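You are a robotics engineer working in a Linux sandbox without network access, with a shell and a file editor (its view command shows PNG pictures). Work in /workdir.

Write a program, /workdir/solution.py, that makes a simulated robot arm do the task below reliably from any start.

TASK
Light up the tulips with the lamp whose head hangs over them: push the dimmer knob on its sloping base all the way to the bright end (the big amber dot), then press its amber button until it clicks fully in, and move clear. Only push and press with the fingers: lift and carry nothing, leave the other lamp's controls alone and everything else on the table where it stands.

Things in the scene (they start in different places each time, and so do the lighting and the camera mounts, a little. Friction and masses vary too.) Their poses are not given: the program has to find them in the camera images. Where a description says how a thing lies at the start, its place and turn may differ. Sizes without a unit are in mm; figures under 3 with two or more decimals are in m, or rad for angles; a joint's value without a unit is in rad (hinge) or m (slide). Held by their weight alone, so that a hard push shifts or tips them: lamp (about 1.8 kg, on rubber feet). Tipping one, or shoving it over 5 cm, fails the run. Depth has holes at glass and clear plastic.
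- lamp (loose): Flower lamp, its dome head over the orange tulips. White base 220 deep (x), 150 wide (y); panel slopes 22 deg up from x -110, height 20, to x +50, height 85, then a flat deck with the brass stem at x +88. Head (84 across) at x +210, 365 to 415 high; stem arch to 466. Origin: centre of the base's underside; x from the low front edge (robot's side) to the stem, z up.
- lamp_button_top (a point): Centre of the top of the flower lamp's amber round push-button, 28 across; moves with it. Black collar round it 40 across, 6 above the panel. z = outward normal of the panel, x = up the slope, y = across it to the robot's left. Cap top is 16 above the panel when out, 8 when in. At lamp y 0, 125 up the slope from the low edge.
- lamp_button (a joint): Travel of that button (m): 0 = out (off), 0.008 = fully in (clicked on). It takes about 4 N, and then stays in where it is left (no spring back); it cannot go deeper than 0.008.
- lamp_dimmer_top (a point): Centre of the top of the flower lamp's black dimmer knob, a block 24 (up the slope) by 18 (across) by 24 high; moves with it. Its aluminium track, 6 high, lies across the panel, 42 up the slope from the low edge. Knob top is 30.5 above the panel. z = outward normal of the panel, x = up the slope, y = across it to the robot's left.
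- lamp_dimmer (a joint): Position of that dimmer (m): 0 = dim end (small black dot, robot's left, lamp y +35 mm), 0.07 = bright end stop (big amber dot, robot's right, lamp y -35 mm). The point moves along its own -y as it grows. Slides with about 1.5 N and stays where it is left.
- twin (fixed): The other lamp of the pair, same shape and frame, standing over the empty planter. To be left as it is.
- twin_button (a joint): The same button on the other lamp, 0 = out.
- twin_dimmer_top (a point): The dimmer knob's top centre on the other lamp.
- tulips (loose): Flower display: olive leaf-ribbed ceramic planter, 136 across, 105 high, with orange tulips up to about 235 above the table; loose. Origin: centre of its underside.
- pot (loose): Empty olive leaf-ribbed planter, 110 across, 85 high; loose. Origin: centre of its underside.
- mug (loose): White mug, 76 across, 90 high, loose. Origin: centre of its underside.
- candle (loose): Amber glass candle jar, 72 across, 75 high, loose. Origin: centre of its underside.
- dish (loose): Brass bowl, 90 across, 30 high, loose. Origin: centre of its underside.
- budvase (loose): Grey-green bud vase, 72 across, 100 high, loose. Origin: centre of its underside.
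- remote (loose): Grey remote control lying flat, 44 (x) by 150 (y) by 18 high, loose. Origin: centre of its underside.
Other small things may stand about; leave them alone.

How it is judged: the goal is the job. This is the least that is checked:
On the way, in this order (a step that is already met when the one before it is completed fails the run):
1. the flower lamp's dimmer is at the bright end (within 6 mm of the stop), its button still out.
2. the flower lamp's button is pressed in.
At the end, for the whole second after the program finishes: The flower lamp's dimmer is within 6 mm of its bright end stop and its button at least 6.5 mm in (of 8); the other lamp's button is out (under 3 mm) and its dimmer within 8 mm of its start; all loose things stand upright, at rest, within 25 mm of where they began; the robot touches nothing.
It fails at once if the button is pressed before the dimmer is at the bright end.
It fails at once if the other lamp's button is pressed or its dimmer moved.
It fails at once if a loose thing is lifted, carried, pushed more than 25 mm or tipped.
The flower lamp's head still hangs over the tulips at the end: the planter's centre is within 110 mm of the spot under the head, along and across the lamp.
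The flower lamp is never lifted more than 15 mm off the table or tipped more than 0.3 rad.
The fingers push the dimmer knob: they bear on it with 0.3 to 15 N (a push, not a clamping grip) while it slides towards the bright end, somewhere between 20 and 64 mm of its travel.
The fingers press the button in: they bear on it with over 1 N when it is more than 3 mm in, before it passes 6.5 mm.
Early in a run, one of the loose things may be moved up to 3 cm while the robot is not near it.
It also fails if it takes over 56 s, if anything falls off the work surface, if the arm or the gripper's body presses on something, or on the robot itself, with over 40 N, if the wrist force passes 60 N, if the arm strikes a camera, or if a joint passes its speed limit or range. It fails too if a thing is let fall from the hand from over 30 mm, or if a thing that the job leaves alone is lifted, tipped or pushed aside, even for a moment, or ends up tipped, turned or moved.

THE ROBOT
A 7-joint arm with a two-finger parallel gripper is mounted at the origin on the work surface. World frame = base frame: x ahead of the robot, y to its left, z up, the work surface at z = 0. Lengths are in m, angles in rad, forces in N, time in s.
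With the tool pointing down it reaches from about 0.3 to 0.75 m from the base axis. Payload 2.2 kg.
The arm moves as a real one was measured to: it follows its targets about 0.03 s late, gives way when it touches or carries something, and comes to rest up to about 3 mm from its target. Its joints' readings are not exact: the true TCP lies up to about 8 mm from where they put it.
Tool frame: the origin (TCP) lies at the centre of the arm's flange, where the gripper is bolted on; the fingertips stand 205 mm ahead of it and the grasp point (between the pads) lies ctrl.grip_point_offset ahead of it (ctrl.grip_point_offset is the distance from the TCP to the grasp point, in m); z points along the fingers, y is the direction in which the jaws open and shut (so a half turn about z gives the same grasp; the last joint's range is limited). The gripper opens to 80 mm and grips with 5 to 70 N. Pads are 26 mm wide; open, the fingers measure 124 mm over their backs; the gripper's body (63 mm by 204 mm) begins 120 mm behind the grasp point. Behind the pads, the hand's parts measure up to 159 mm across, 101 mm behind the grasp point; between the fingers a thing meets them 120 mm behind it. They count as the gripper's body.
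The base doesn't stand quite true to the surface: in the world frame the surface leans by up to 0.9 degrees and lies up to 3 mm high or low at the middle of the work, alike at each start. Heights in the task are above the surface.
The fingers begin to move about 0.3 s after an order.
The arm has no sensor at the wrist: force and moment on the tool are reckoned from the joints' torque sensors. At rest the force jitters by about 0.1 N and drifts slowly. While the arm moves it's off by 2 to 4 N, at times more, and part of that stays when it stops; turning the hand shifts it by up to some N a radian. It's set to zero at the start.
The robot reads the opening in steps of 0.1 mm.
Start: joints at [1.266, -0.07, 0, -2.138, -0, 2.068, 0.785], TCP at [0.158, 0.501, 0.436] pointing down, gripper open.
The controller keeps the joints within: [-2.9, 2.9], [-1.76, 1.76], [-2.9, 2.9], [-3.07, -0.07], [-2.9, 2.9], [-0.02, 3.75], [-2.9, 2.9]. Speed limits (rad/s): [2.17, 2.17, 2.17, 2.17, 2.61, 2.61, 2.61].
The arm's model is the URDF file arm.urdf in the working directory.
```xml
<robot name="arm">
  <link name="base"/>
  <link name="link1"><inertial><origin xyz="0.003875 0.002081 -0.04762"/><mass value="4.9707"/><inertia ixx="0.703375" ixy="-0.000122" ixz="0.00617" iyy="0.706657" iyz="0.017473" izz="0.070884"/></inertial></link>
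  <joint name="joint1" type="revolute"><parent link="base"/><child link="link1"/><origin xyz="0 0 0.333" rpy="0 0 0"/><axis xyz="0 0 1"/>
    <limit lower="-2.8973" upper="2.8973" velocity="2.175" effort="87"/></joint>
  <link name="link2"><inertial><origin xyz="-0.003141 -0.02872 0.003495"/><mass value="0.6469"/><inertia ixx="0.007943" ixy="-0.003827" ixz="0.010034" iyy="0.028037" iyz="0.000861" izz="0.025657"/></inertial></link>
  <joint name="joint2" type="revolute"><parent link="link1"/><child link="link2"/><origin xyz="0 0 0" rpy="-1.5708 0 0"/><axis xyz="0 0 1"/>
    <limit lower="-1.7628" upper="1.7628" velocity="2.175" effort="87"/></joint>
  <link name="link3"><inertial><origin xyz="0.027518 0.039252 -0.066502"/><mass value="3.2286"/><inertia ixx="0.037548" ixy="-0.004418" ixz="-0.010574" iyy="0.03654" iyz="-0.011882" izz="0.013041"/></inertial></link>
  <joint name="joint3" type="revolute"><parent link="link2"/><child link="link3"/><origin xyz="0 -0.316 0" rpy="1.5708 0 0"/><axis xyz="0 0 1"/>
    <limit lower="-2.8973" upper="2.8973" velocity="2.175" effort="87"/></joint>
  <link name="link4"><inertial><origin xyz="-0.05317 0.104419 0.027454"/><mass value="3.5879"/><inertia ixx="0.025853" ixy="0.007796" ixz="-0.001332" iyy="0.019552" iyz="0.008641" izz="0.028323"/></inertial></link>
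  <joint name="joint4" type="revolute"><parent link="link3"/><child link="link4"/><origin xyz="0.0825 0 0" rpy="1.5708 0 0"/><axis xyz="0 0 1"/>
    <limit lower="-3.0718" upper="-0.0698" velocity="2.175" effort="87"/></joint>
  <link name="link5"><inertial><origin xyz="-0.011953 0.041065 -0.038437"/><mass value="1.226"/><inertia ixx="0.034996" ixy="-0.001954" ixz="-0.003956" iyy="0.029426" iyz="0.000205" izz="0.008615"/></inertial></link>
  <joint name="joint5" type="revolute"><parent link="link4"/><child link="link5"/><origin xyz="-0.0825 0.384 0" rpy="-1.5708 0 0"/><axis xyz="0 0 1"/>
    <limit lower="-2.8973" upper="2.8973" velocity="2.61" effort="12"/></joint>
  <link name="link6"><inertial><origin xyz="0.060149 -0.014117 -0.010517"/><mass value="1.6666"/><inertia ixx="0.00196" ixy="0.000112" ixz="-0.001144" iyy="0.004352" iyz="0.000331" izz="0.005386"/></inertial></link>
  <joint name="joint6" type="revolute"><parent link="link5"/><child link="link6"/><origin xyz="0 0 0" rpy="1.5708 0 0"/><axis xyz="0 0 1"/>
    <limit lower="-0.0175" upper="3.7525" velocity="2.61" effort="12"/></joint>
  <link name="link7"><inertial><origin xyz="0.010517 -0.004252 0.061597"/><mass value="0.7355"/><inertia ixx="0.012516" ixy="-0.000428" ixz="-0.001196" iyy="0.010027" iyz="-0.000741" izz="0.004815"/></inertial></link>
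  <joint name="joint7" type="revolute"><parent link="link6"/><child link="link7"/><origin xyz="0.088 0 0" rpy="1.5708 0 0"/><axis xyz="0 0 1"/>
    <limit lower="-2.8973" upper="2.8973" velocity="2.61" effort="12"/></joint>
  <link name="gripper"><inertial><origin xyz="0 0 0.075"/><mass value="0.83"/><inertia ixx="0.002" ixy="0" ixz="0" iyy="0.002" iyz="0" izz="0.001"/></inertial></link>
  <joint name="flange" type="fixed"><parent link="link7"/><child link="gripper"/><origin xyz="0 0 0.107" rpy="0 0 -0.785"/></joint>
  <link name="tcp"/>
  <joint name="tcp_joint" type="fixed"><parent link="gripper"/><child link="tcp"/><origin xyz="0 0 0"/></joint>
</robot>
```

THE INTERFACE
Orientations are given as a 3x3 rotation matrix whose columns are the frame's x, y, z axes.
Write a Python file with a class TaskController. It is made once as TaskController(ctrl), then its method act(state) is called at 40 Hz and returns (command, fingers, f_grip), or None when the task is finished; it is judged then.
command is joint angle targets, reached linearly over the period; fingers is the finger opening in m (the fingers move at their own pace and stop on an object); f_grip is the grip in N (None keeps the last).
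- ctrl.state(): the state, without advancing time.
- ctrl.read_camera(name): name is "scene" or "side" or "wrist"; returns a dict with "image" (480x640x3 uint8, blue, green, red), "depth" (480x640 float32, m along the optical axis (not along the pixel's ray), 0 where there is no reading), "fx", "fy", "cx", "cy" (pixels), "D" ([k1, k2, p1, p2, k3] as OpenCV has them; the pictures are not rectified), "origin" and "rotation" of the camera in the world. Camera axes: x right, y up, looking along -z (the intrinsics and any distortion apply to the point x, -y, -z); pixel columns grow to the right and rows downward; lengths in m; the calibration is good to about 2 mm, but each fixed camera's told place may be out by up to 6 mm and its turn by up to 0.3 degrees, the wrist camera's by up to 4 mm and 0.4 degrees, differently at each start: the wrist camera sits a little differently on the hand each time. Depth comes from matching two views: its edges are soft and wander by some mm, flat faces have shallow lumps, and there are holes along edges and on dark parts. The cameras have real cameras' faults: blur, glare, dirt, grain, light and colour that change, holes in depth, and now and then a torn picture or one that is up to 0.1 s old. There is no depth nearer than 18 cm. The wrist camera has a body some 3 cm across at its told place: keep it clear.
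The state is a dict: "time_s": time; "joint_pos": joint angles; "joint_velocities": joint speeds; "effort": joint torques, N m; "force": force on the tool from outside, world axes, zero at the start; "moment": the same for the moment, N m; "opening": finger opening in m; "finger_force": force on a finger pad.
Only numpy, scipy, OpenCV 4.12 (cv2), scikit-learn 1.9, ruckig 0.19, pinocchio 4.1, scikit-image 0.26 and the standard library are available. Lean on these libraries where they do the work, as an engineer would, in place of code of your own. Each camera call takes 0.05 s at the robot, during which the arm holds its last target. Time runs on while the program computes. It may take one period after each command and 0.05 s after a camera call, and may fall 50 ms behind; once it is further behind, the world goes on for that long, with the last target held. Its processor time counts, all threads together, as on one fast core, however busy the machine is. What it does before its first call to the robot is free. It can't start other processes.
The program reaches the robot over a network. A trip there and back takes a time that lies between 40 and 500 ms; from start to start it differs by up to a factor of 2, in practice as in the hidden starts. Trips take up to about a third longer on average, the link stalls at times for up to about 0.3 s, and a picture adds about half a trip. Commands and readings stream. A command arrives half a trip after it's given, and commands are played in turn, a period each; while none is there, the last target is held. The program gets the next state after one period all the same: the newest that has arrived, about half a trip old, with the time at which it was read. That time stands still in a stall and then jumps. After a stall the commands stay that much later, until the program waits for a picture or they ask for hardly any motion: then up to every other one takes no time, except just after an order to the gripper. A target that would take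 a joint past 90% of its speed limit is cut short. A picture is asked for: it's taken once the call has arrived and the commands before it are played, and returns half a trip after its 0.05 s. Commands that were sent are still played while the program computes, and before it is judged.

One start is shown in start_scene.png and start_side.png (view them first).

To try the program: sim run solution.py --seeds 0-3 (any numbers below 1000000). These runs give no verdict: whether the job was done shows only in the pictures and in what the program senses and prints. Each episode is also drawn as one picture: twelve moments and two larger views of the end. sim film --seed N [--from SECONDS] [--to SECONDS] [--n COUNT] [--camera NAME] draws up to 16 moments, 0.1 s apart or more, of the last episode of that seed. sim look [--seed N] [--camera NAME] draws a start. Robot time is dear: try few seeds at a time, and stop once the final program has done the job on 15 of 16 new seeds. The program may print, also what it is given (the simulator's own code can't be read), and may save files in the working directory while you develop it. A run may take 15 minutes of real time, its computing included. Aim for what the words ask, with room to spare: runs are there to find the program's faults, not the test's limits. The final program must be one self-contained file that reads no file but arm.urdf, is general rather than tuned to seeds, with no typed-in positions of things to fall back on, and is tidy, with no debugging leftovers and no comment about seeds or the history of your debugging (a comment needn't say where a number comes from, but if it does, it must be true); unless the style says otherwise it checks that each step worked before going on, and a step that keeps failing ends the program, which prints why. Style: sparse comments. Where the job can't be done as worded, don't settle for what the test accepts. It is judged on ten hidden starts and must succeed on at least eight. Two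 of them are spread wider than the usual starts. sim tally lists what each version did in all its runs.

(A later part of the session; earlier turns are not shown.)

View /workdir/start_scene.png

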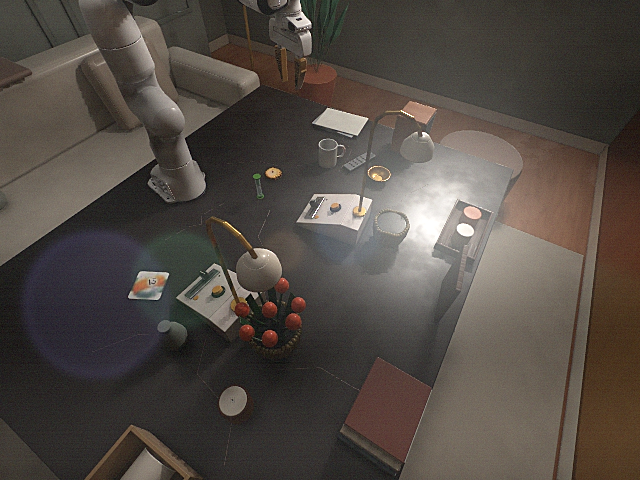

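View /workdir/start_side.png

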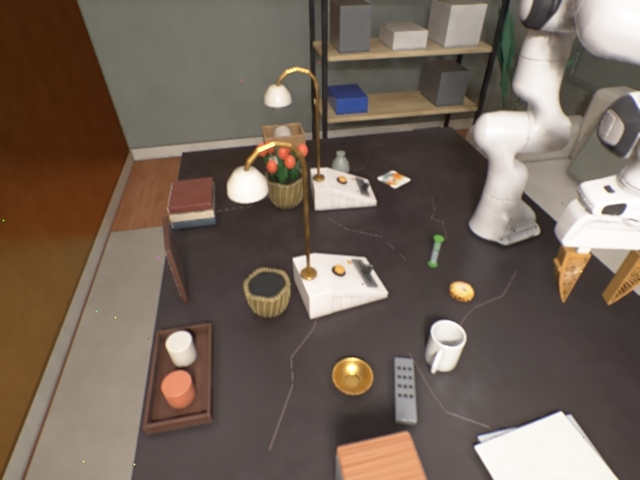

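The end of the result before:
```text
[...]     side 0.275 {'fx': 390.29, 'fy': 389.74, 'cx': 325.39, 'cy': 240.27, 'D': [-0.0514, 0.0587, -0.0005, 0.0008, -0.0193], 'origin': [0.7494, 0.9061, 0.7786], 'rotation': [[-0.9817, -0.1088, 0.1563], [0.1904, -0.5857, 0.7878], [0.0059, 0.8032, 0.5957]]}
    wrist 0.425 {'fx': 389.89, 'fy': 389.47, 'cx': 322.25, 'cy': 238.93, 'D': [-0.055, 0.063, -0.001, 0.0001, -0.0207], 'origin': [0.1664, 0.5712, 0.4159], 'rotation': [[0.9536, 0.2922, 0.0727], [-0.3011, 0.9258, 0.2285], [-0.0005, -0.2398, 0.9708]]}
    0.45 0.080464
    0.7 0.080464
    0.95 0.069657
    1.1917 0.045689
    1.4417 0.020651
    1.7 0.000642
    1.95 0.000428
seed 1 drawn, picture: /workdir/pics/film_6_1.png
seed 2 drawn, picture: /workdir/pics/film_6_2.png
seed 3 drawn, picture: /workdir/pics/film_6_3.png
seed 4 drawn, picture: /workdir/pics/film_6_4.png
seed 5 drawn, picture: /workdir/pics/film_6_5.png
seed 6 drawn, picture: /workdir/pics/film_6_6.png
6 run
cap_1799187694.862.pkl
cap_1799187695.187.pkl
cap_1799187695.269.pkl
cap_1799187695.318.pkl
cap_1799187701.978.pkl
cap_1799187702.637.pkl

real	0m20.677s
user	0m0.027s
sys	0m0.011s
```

```bash
cd /workdir; cat > an.py <<'E'
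import pickle,glob,cv2,numpy as np, pinocchio as pin
def cloud(f):
    K=np.array([[f['fx'],0,f['cx']],[0,f['fy'],f['cy']],[0,0,1]])
    u,v=np.meshgrid(np.arange(640.),np.arange(480.))
    n=cv2.undistortPoints(np.stack([u,v],-1).reshape(-1,1,2),K,np.array(f['D'])).reshape(480,640,2)
    r=np.stack([n[...,0],-n[...,1],-np.ones((480,640))],-1)
    return (r*f['depth'][...,None])@np.array(f['rotation']).T+f['origin']
M=pin.buildModelFromUrdf('arm.urdf');D=M.createData()
def fk(q):
    pin.framesForwardKinematics(M,D,np.array(q));T=D.oMf[M.getFrameId('tcp')];return T.translation.copy(),T.rotation.copy()
def top(f):
    P=cloud(f);ok=f['depth']>0;P=P[ok];o=np.argsort(P[:,2]);P=P[o]
    P=P[(P[:,2]<.5)&(P[:,2]>-.03)]
    i=((1.0-P[:,0])/.003).astype(int);j=((.7-P[:,1])/.003).astype(int)
    k=(i>=0)&(i<300)&(j>=0)&(j<467)
    im=np.zeros((300,467,3),np.uint8)
    im[i[k],j[k]]=cv2.applyColorMap(np.clip((P[k,2]+.02)/.3*255,0,255).astype(np.uint8)[:,None],cv2.COLORMAP_TURBO)[:,0]
    return im
if __name__=='__main__':
    ds=[pickle.load(open(f,'rb')) for f in sorted(glob.glob('data/cap*'))]
    R=[np.hstack([top(d['scene']),top(d['side'])]) for d in ds]
    cv2.imwrite('m.png',np.vstack([np.hstack(R[i:i+2]) for i in (0,2,4)]))
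    o=[]
    for d in ds:
        p,R=fk(d['state2']['joint_pos']);w=d['wrist2']
        print(R.T@(w['origin']-p));
        o.append(np.vstack([w['image'],cv2.applyColorMap(np.clip((w['depth']-.15)/.1*255,0,255).astype(np.uint8),cv2.COLORMAP_TURBO)]))
    print(p,R,R.T@w['rotation'])
    cv2.imwrite('m2.png',np.hstack(o[:3]))
    cv2.imwrite('m3.png',np.hstack([cv2.resize(ds[0]['side'][ 'image'][150:330,520:640],None,fx=4,fy=4,interpolation=cv2.INTER_CUBIC),cv2.resize(ds[0]['side2'][ 'image'][150:330,520:640],None,fx=4,fy=4,interpolation=cv2.INTER_CUBIC),cv2.resize(ds[0]['scene2'][ 'image'][0:120,230:330],None,fx=6,fy=6,interpolation=cv2.INTER_CUBIC)]))
E
python an.py
```

View /workdir/m.png

View /workdir/m2.png

View /workdir/m3.png

```text
[ 0.07050399 -0.01287874  0.01963494]
[ 0.07050903 -0.01285881  0.01958635]
[ 0.07050871 -0.01288861  0.01954804]
[ 0.07052329 -0.01284255  0.01955404]
[ 0.07050752 -0.01289613  0.01962852]
[ 0.07050502 -0.01281309  0.01958984]
[0.15748704 0.49984288 0.43499433] [[ 3.00576077e-01  9.53757366e-01 -9.53340079e-04]
 [ 9.53752998e-01 -3.00577586e-01 -2.88674916e-03]
 [-3.03981093e-03 -4.15632219e-05 -9.99995379e-01]] [[-7.62764886e-04  9.71254463e-01  2.38042404e-01]
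 [ 9.99999581e-01  6.20327604e-04  6.73277577e-04]
 [ 5.06259577e-04  2.38042818e-01 -9.71254529e-01]]
```

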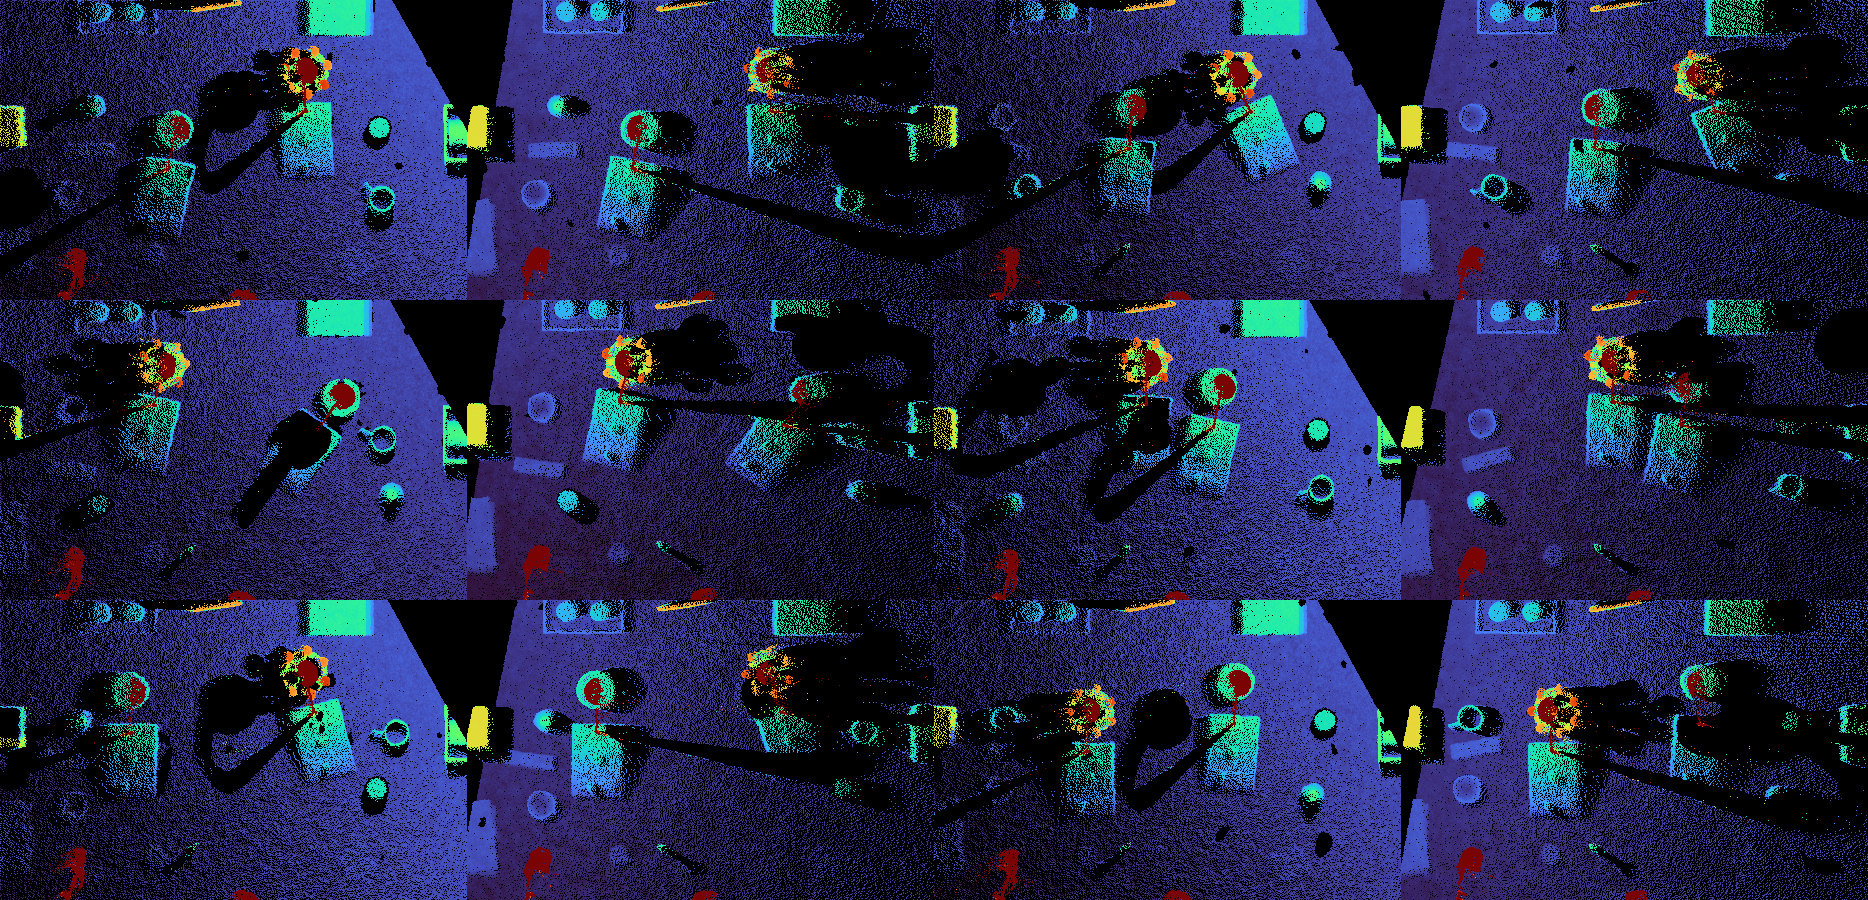

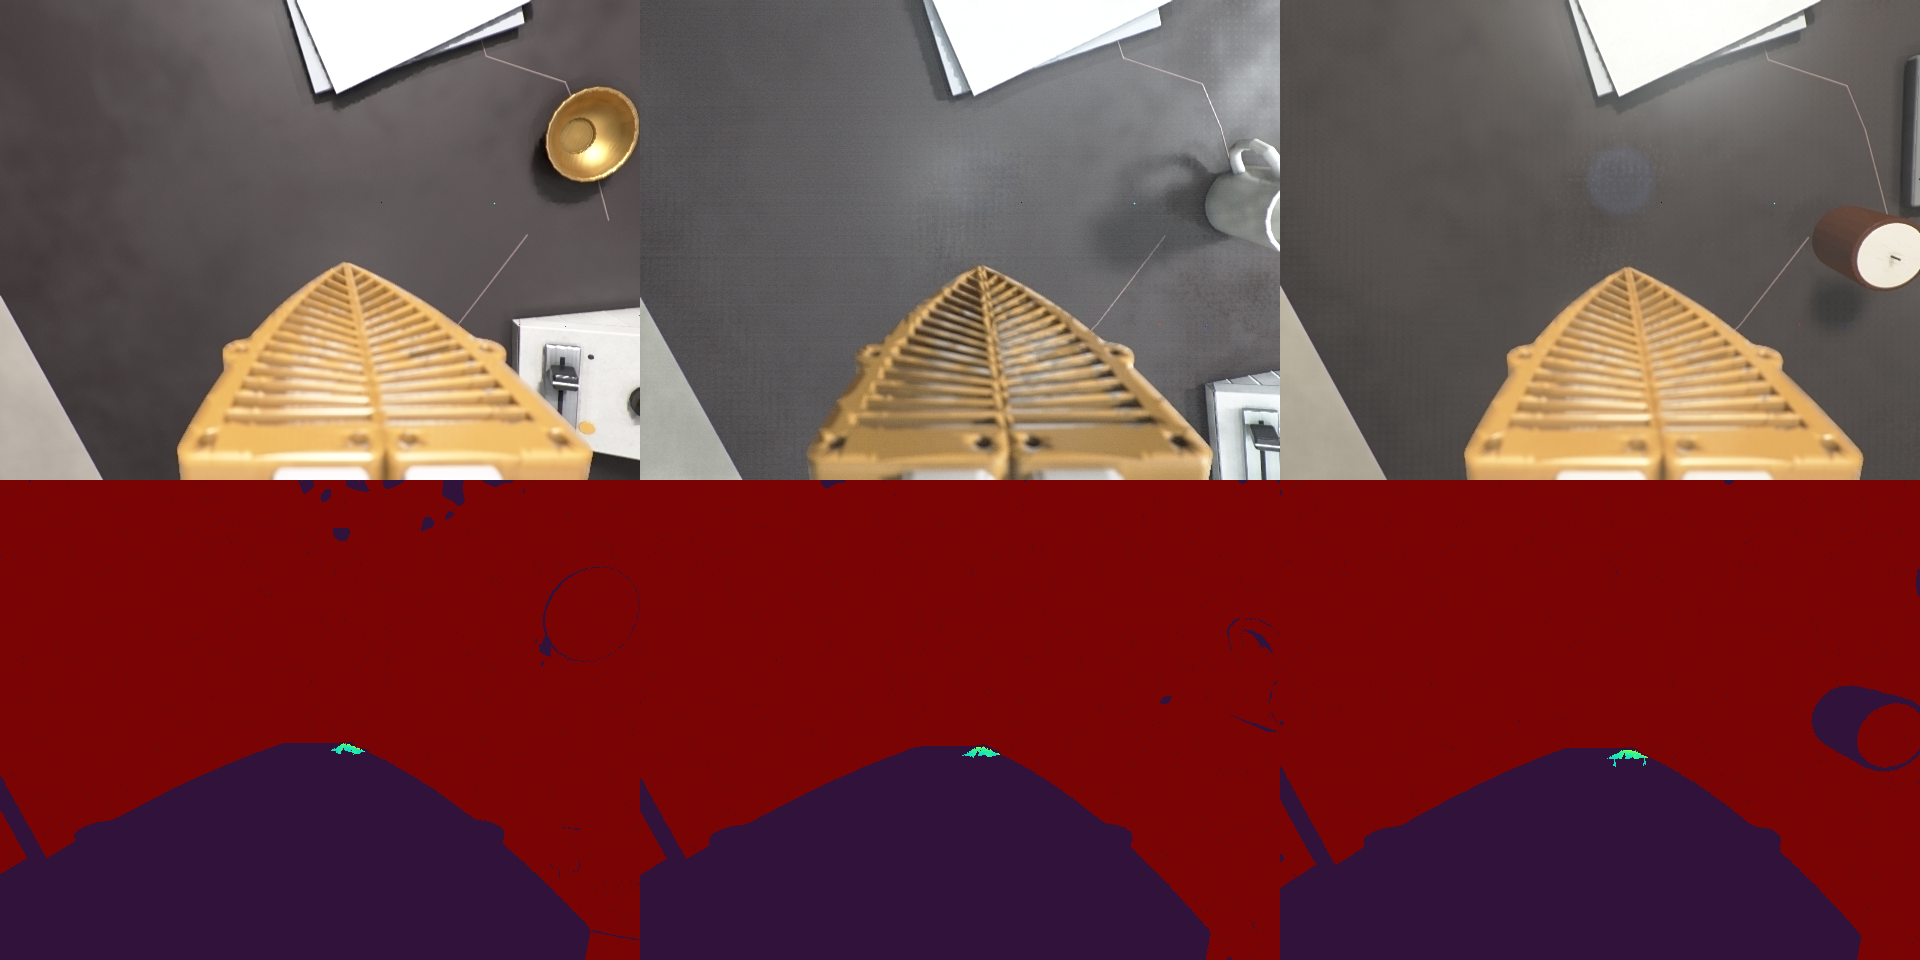

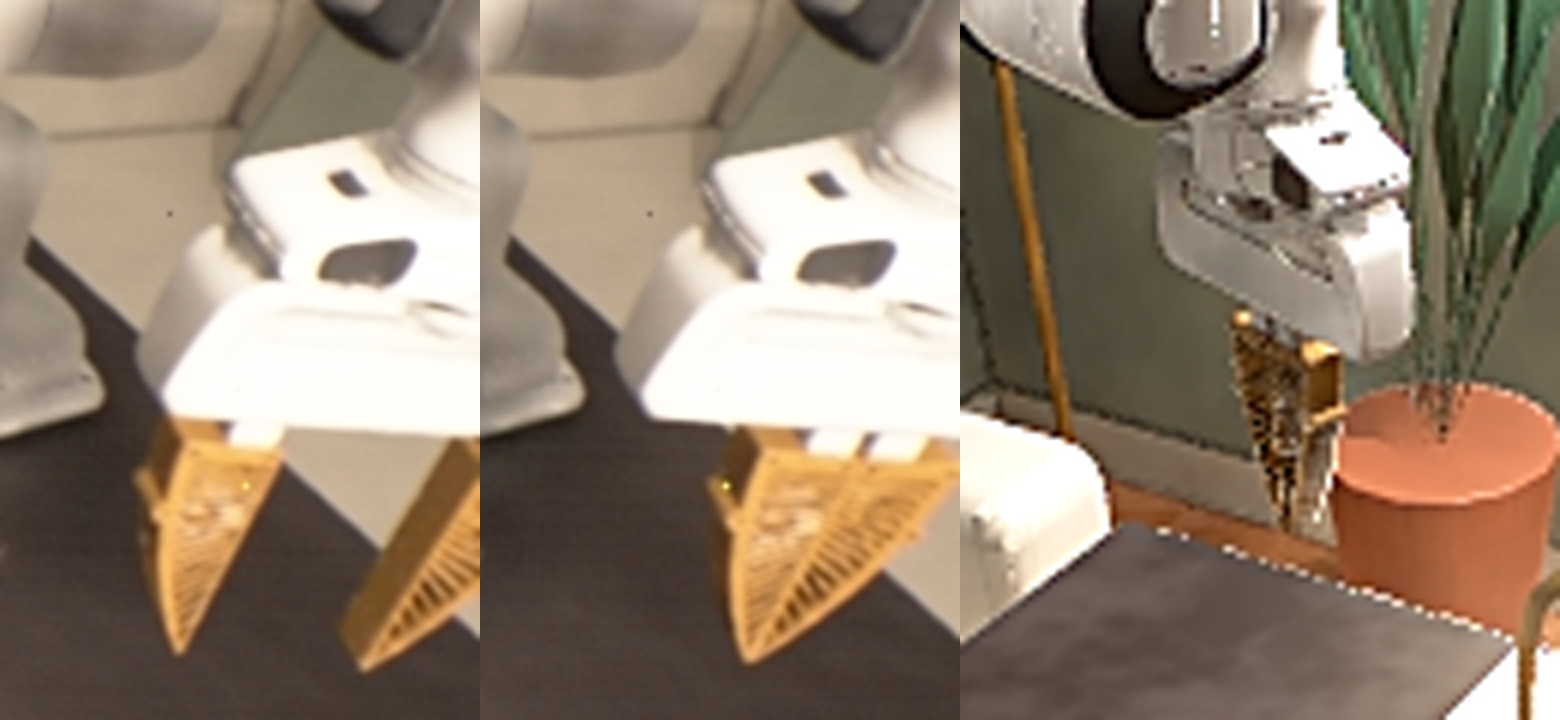

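```bash
cd /workdir; cat > p1.py <<'E'
"""Slide the tulip lamp's dimmer to the bright end, press its button in, and move clear."""
from dataclasses import dataclass

import cv2
import numpy as np
import pinocchio as pin
from scipy import ndimage
from scipy.optimize import least_squares
from scipy.spatial.transform import Rotation

PERIOD = 0.025
GRIP_FORCE = 20.0
FINGER_LENGTH = 0.205

# Lamp frame: x from the low front edge to the stem, z up.
SLOPE = np.arctan2(0.065, 0.160)
HALF_DEPTH, HALF_WIDTH = 0.110, 0.075
FRONT_HEIGHT, DECK_HEIGHT = 0.020, 0.085
STEM_X, HEAD_X = 0.088, 0.210

# Panel frame: x up the slope from the low edge, y to the left, z out of the panel.
TRACK_X, BRIGHT_Y = 0.042, -0.035
KNOB_TOP, KNOB_HALF_LENGTH, KNOB_HALF_WIDTH = 0.0305, 0.012, 0.009
BUTTON_X, BUTTON_RADIUS, BUTTON_OUT, BUTTON_IN = 0.125, 0.014, 0.016, 0.008


class StepFailed(Exception):
    pass


def turn(axis, angle):
    return Rotation.from_euler(axis, angle).as_matrix()


def to_world(frame, points):
    return np.asarray(points) @ frame.rotation.T + frame.translation


def to_local(frame, points):
    return (np.asarray(points) - frame.translation) @ frame.rotation


def grid(*axes):
    return np.stack(np.meshgrid(*axes, indexing="ij"), -1).reshape(-1, len(axes))


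PANEL_IN_LAMP = pin.SE3(turn("y", -SLOPE), np.array([-HALF_DEPTH, 0.0, FRONT_HEIGHT]))


class Picture:
    """One colour and depth picture, with every pixel's point in the world."""

    _rays = {}

    def __init__(self, name, raw):
        self.image = raw["image"]
        self.depth = raw["depth"]
        self.valid = self.depth > 0
        self.pose = pin.SE3(np.array(raw["rotation"]) * [1, -1, -1], np.array(raw["origin"], float))
        self.matrix = np.array([[raw["fx"], 0, raw["cx"]], [0, raw["fy"], raw["cy"]], [0, 0, 1]])
        self.distortion = np.array(raw["D"], float)
        if name not in self._rays:
            rows, cols = self.depth.shape
            pixels = grid(np.arange(rows), np.arange(cols))[:, None, ::-1].astype(float)
            flat = cv2.undistortPoints(pixels, self.matrix, self.distortion).reshape(rows, cols, 2)
            self._rays[name] = np.dstack([flat, np.ones((rows, cols))])
        self.rays = self._rays[name]
        self.points = to_world(self.pose, self.rays * self.depth[..., None])


def fit_plane(points, bands):
    """Coefficients of z = a x + b y + c, fitted to ever narrower bands starting from z = 0."""
    design = np.c_[points[:, :2], np.ones(len(points))]
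    plane = np.zeros(3)
    for band in bands:
        near = np.abs(points[:, 2] - design @ plane) < band
        if near.sum() < 100:
            raise StepFailed("too little depth on a flat face")
        plane = np.linalg.lstsq(design[near], points[near, 2], rcond=None)[0]
    return plane


class HeightMap:
    CELL, REACH = 0.004, 1.2

    def __init__(self, points):
        size = int(2 * self.REACH / self.CELL) + 1
        self.heights = np.full((size, size), np.nan, np.float32)
        points = points[np.argsort(points[:, 2])]
        self.heights[self._index(points[:, 0]), self._index(points[:, 1])] = points[:, 2]

    def _index(self, value):
        return np.clip((value + self.REACH) / self.CELL, 0, len(self.heights) - 1).astype(int)

    def cells_between(self, low, high):
        cells = np.argwhere((self.heights > low) & (self.heights < high))
        return (cells + 0.5) * self.CELL - self.REACH

    def base_scores(self, poses, spacing):
        """How well a lamp base, with lower ground round it, fits at each (x, y, yaw); 1 at best."""
        spots = grid(*[np.arange(-n, n) * spacing + spacing / 2
                       for n in (round(0.125 / spacing), round(0.090 / spacing))])
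        inside = (np.abs(spots) < [HALF_DEPTH, HALF_WIDTH]).all(1)
        top = np.clip(FRONT_HEIGHT + (spots[:, 0] + HALF_DEPTH) * np.tan(SLOPE), FRONT_HEIGHT, DECK_HEIGHT)
        x, y, yaw = poses.T[..., None]
        cos, sin = np.cos(yaw), np.sin(yaw)
        error = self.heights[self._index(x + cos * spots[:, 0] - sin * spots[:, 1]),
                             self._index(y + sin * spots[:, 0] + cos * spots[:, 1])] - top
        match = np.clip(1 - (error / 0.009) ** 2, 0, 1)
        seen = np.isfinite(error[:, inside]).sum(1)
        total = (np.nansum(match[:, inside], 1) - np.nansum(match[:, ~inside], 1)
                 - (error[:, inside] < -0.012).sum(1))
        return total / np.maximum(seen, 0.6 * inside.sum())

    def refine_base(self, pose, spans):
        for span in spans:
            steps = np.linspace(-span, span, 9)
            poses = pose + grid(steps, steps, 8 * steps)
            scores = self.base_scores(poses, 0.005)
            pose = poses[scores.argmax()]
        return pose, scores.max()


def lamp_frame(pose, height=0.0):
    return pin.SE3(turn("z", pose[2]), np.array([pose[0], pose[1], height]))


def find_lamps(pictures):
    """Frames of the lamp over the tulips and of its twin, and the table's plane."""
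    clouds, colours, tables = [], [], []
    for picture in pictures:
        keep = picture.valid & (np.linalg.norm(picture.points[..., :2], axis=-1) < 1.1)
        keep &= picture.points[..., 2] > -0.04
        points = picture.points[keep]
        tables.append(fit_plane(points[::10], (0.03, 0.012, 0.006)))
        points[:, 2] -= points[:, :2] @ tables[-1][:2] + tables[-1][2]
        clouds.append(points)
        colours.append(picture.image[keep].astype(float))
    points, colours, table = np.vstack(clouds), np.vstack(colours), np.mean(tables, 0)

    ground = HeightMap(points[points[:, 2] < 0.12])
    centres = np.unique(np.round(ground.cells_between(0.055, 0.085) / 0.012), axis=0) * 0.012
    bearings = np.arctan2(centres[:, 1], centres[:, 0])
    batches = [np.c_[centres, bearings + offset] for offset in np.radians(np.arange(-96, 97, 8))]
    scores = np.concatenate([ground.base_scores(batch, 0.015) for batch in batches])
    poses = np.vstack(batches)
    overhead = points[(points[:, 2] > 0.35) & (points[:, 2] < 0.47), :2]
    lamps, heads = [], []
    for _ in range(6):
        seed = poses[scores.argmax()]
        pose, score = ground.refine_base(seed, (0.016, 0.005))
        scores[np.linalg.norm(poses[:, :2] - seed[:2], axis=1) < 0.12] = -np.inf
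        lamp = lamp_frame(pose, table @ [pose[0], pose[1], 1])
        head = to_world(lamp, [HEAD_X, 0, 0])[:2]
        print('cand', pose.round(3), round(score,2), (np.linalg.norm(overhead - head, axis=1) < 0.06).sum()) #DBG
        if score > 0.35 and (np.linalg.norm(overhead - head, axis=1) < 0.06).sum() > 30:
            lamps.append(lamp)
            heads.append(head)
        if len(lamps) == 2:
            break
    else:
        raise StepFailed(f"found {len(lamps)} of the 2 lamps")

    blue, green, red = colours.T
    blooms = points[(points[:, 2] > 0.15) & (points[:, 2] < 0.26) & (red > 1.2 * green) & (red > 1.2 * blue), :2]
    for lamp in lamps:
        blooms = blooms[np.linalg.norm(blooms - to_world(lamp, [STEM_X, 0, 0])[:2], axis=1) > 0.025]
    counts = [(np.linalg.norm(blooms - head, axis=1) < 0.09).sum() for head in heads]
    print('blooms', counts) #DBG
    if max(counts) < 2 * min(counts) + 30:
        raise StepFailed("cannot tell which lamp hangs over the tulips")
    chosen = int(np.argmax(counts))
    return lamps[chosen], lamps[1 - chosen], table
E
cat > t1.py <<'E'
from p1 import *
import pickle,glob,time
from an import fk
for f in sorted(glob.glob('data/cap*')):
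    d=pickle.load(open(f,'rb'));t=time.process_time()
    l,tw,tb=find_lamps([Picture(n,d[n]) for n in('scene','side')]);print(tb.round(4),time.process_time()-t)
    w=Picture('wrist',d['wrist2']);p,R=fk(d['state2']['joint_pos'])
    m=w.valid&(w.depth<.23);P=(w.points[m]-p)@R
    print('tip',len(P),np.percentile(P,[2,50,98],axis=0).T.round(4).tolist())
E
python t1.py; for s in $(seq 10 25); do sim look --seed $s >/dev/null; done; python -c "
import cv2,numpy as np,glob,os
F=sorted(glob.glob('pics/look_*'),key=os.path.getmtime)[-16:]
I=[cv2.imread(f)[60:440,80:560] for f in F]
cv2.imwrite('m.png',np.vstack([np.hstack(I[i:i+4]) for i in range(0,16,4)]))"
```

View /workdir/m.png

```text
cand [ 0.408  0.217 -0.181] 0.74 1729
cand [ 0.575 -0.221  0.05 ] 0.72 2005
blooms [np.int64(0), np.int64(1768)]
[ 0.0119 -0.0139 -0.0083] 0.5848539549999998
tip 183 [[0.0057, 0.0127, 0.0138], [-0.008, -0.001, 0.0064], [0.1918, 0.1958, 0.2186]]
cand [ 0.584 -0.285  0.414] 0.76 2019
cand [ 0.468  0.124 -0.092] 0.72 1712
blooms [np.int64(1652), np.int64(0)]
[ 0.0103 -0.0095 -0.0097] 0.4560750010000001
tip 203 [[0.0085, 0.0111, 0.0118], [-0.0117, -0.004, 0.0033], [0.1909, 0.1964, 0.2102]]
cand [ 0.605  0.256 -0.24 ] 0.67 1947
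cand [ 0.544 -0.2   -0.655] 0.61 2113
blooms [np.int64(2264), np.int64(1)]
[ 0.0137 -0.0068 -0.0138] 0.5749227169999997
tip 242 [[0.0033, 0.0094, 0.0104], [-0.0094, -0.0009, 0.0079], [0.1899, 0.1967, 0.2137]]
cand [ 0.604  0.067 -0.012] 0.67 1929
cand [ 0.535 -0.12  -0.223] 0.71 1751
blooms [np.int64(2251), np.int64(2)]
[ 0.0084 -0.0085 -0.0084] 0.47878348100000023
tip 313 [[0.0073, 0.0134, 0.0145], [-0.0103, -0.0014, 0.0087], [0.1913, 0.1973, 0.2168]]
cand [ 0.574 -0.269  0.256] 0.76 1951
cand [ 0.515  0.309 -0.055] 0.73 1953
blooms [np.int64(1701), np.int64(0)]
[ 0.0102 -0.0102 -0.0086] 0.4601983449999998
tip 213 [[0.0072, 0.0154, 0.0162], [-0.0083, 0.0, 0.01], [0.1915, 0.1984, 0.228]]
cand [ 0.539 -0.193 -0.096] 0.71 1977
cand [0.456 0.241 0.004] 0.71 1934
blooms [np.int64(0), np.int64(2325)]
[ 0.0138 -0.0105 -0.0092] 0.44732409699999964
tip 164 [[0.0039, 0.0121, 0.0131], [-0.0064, 0.0002, 0.0057], [0.1912, 0.1951, 0.2267]]
```

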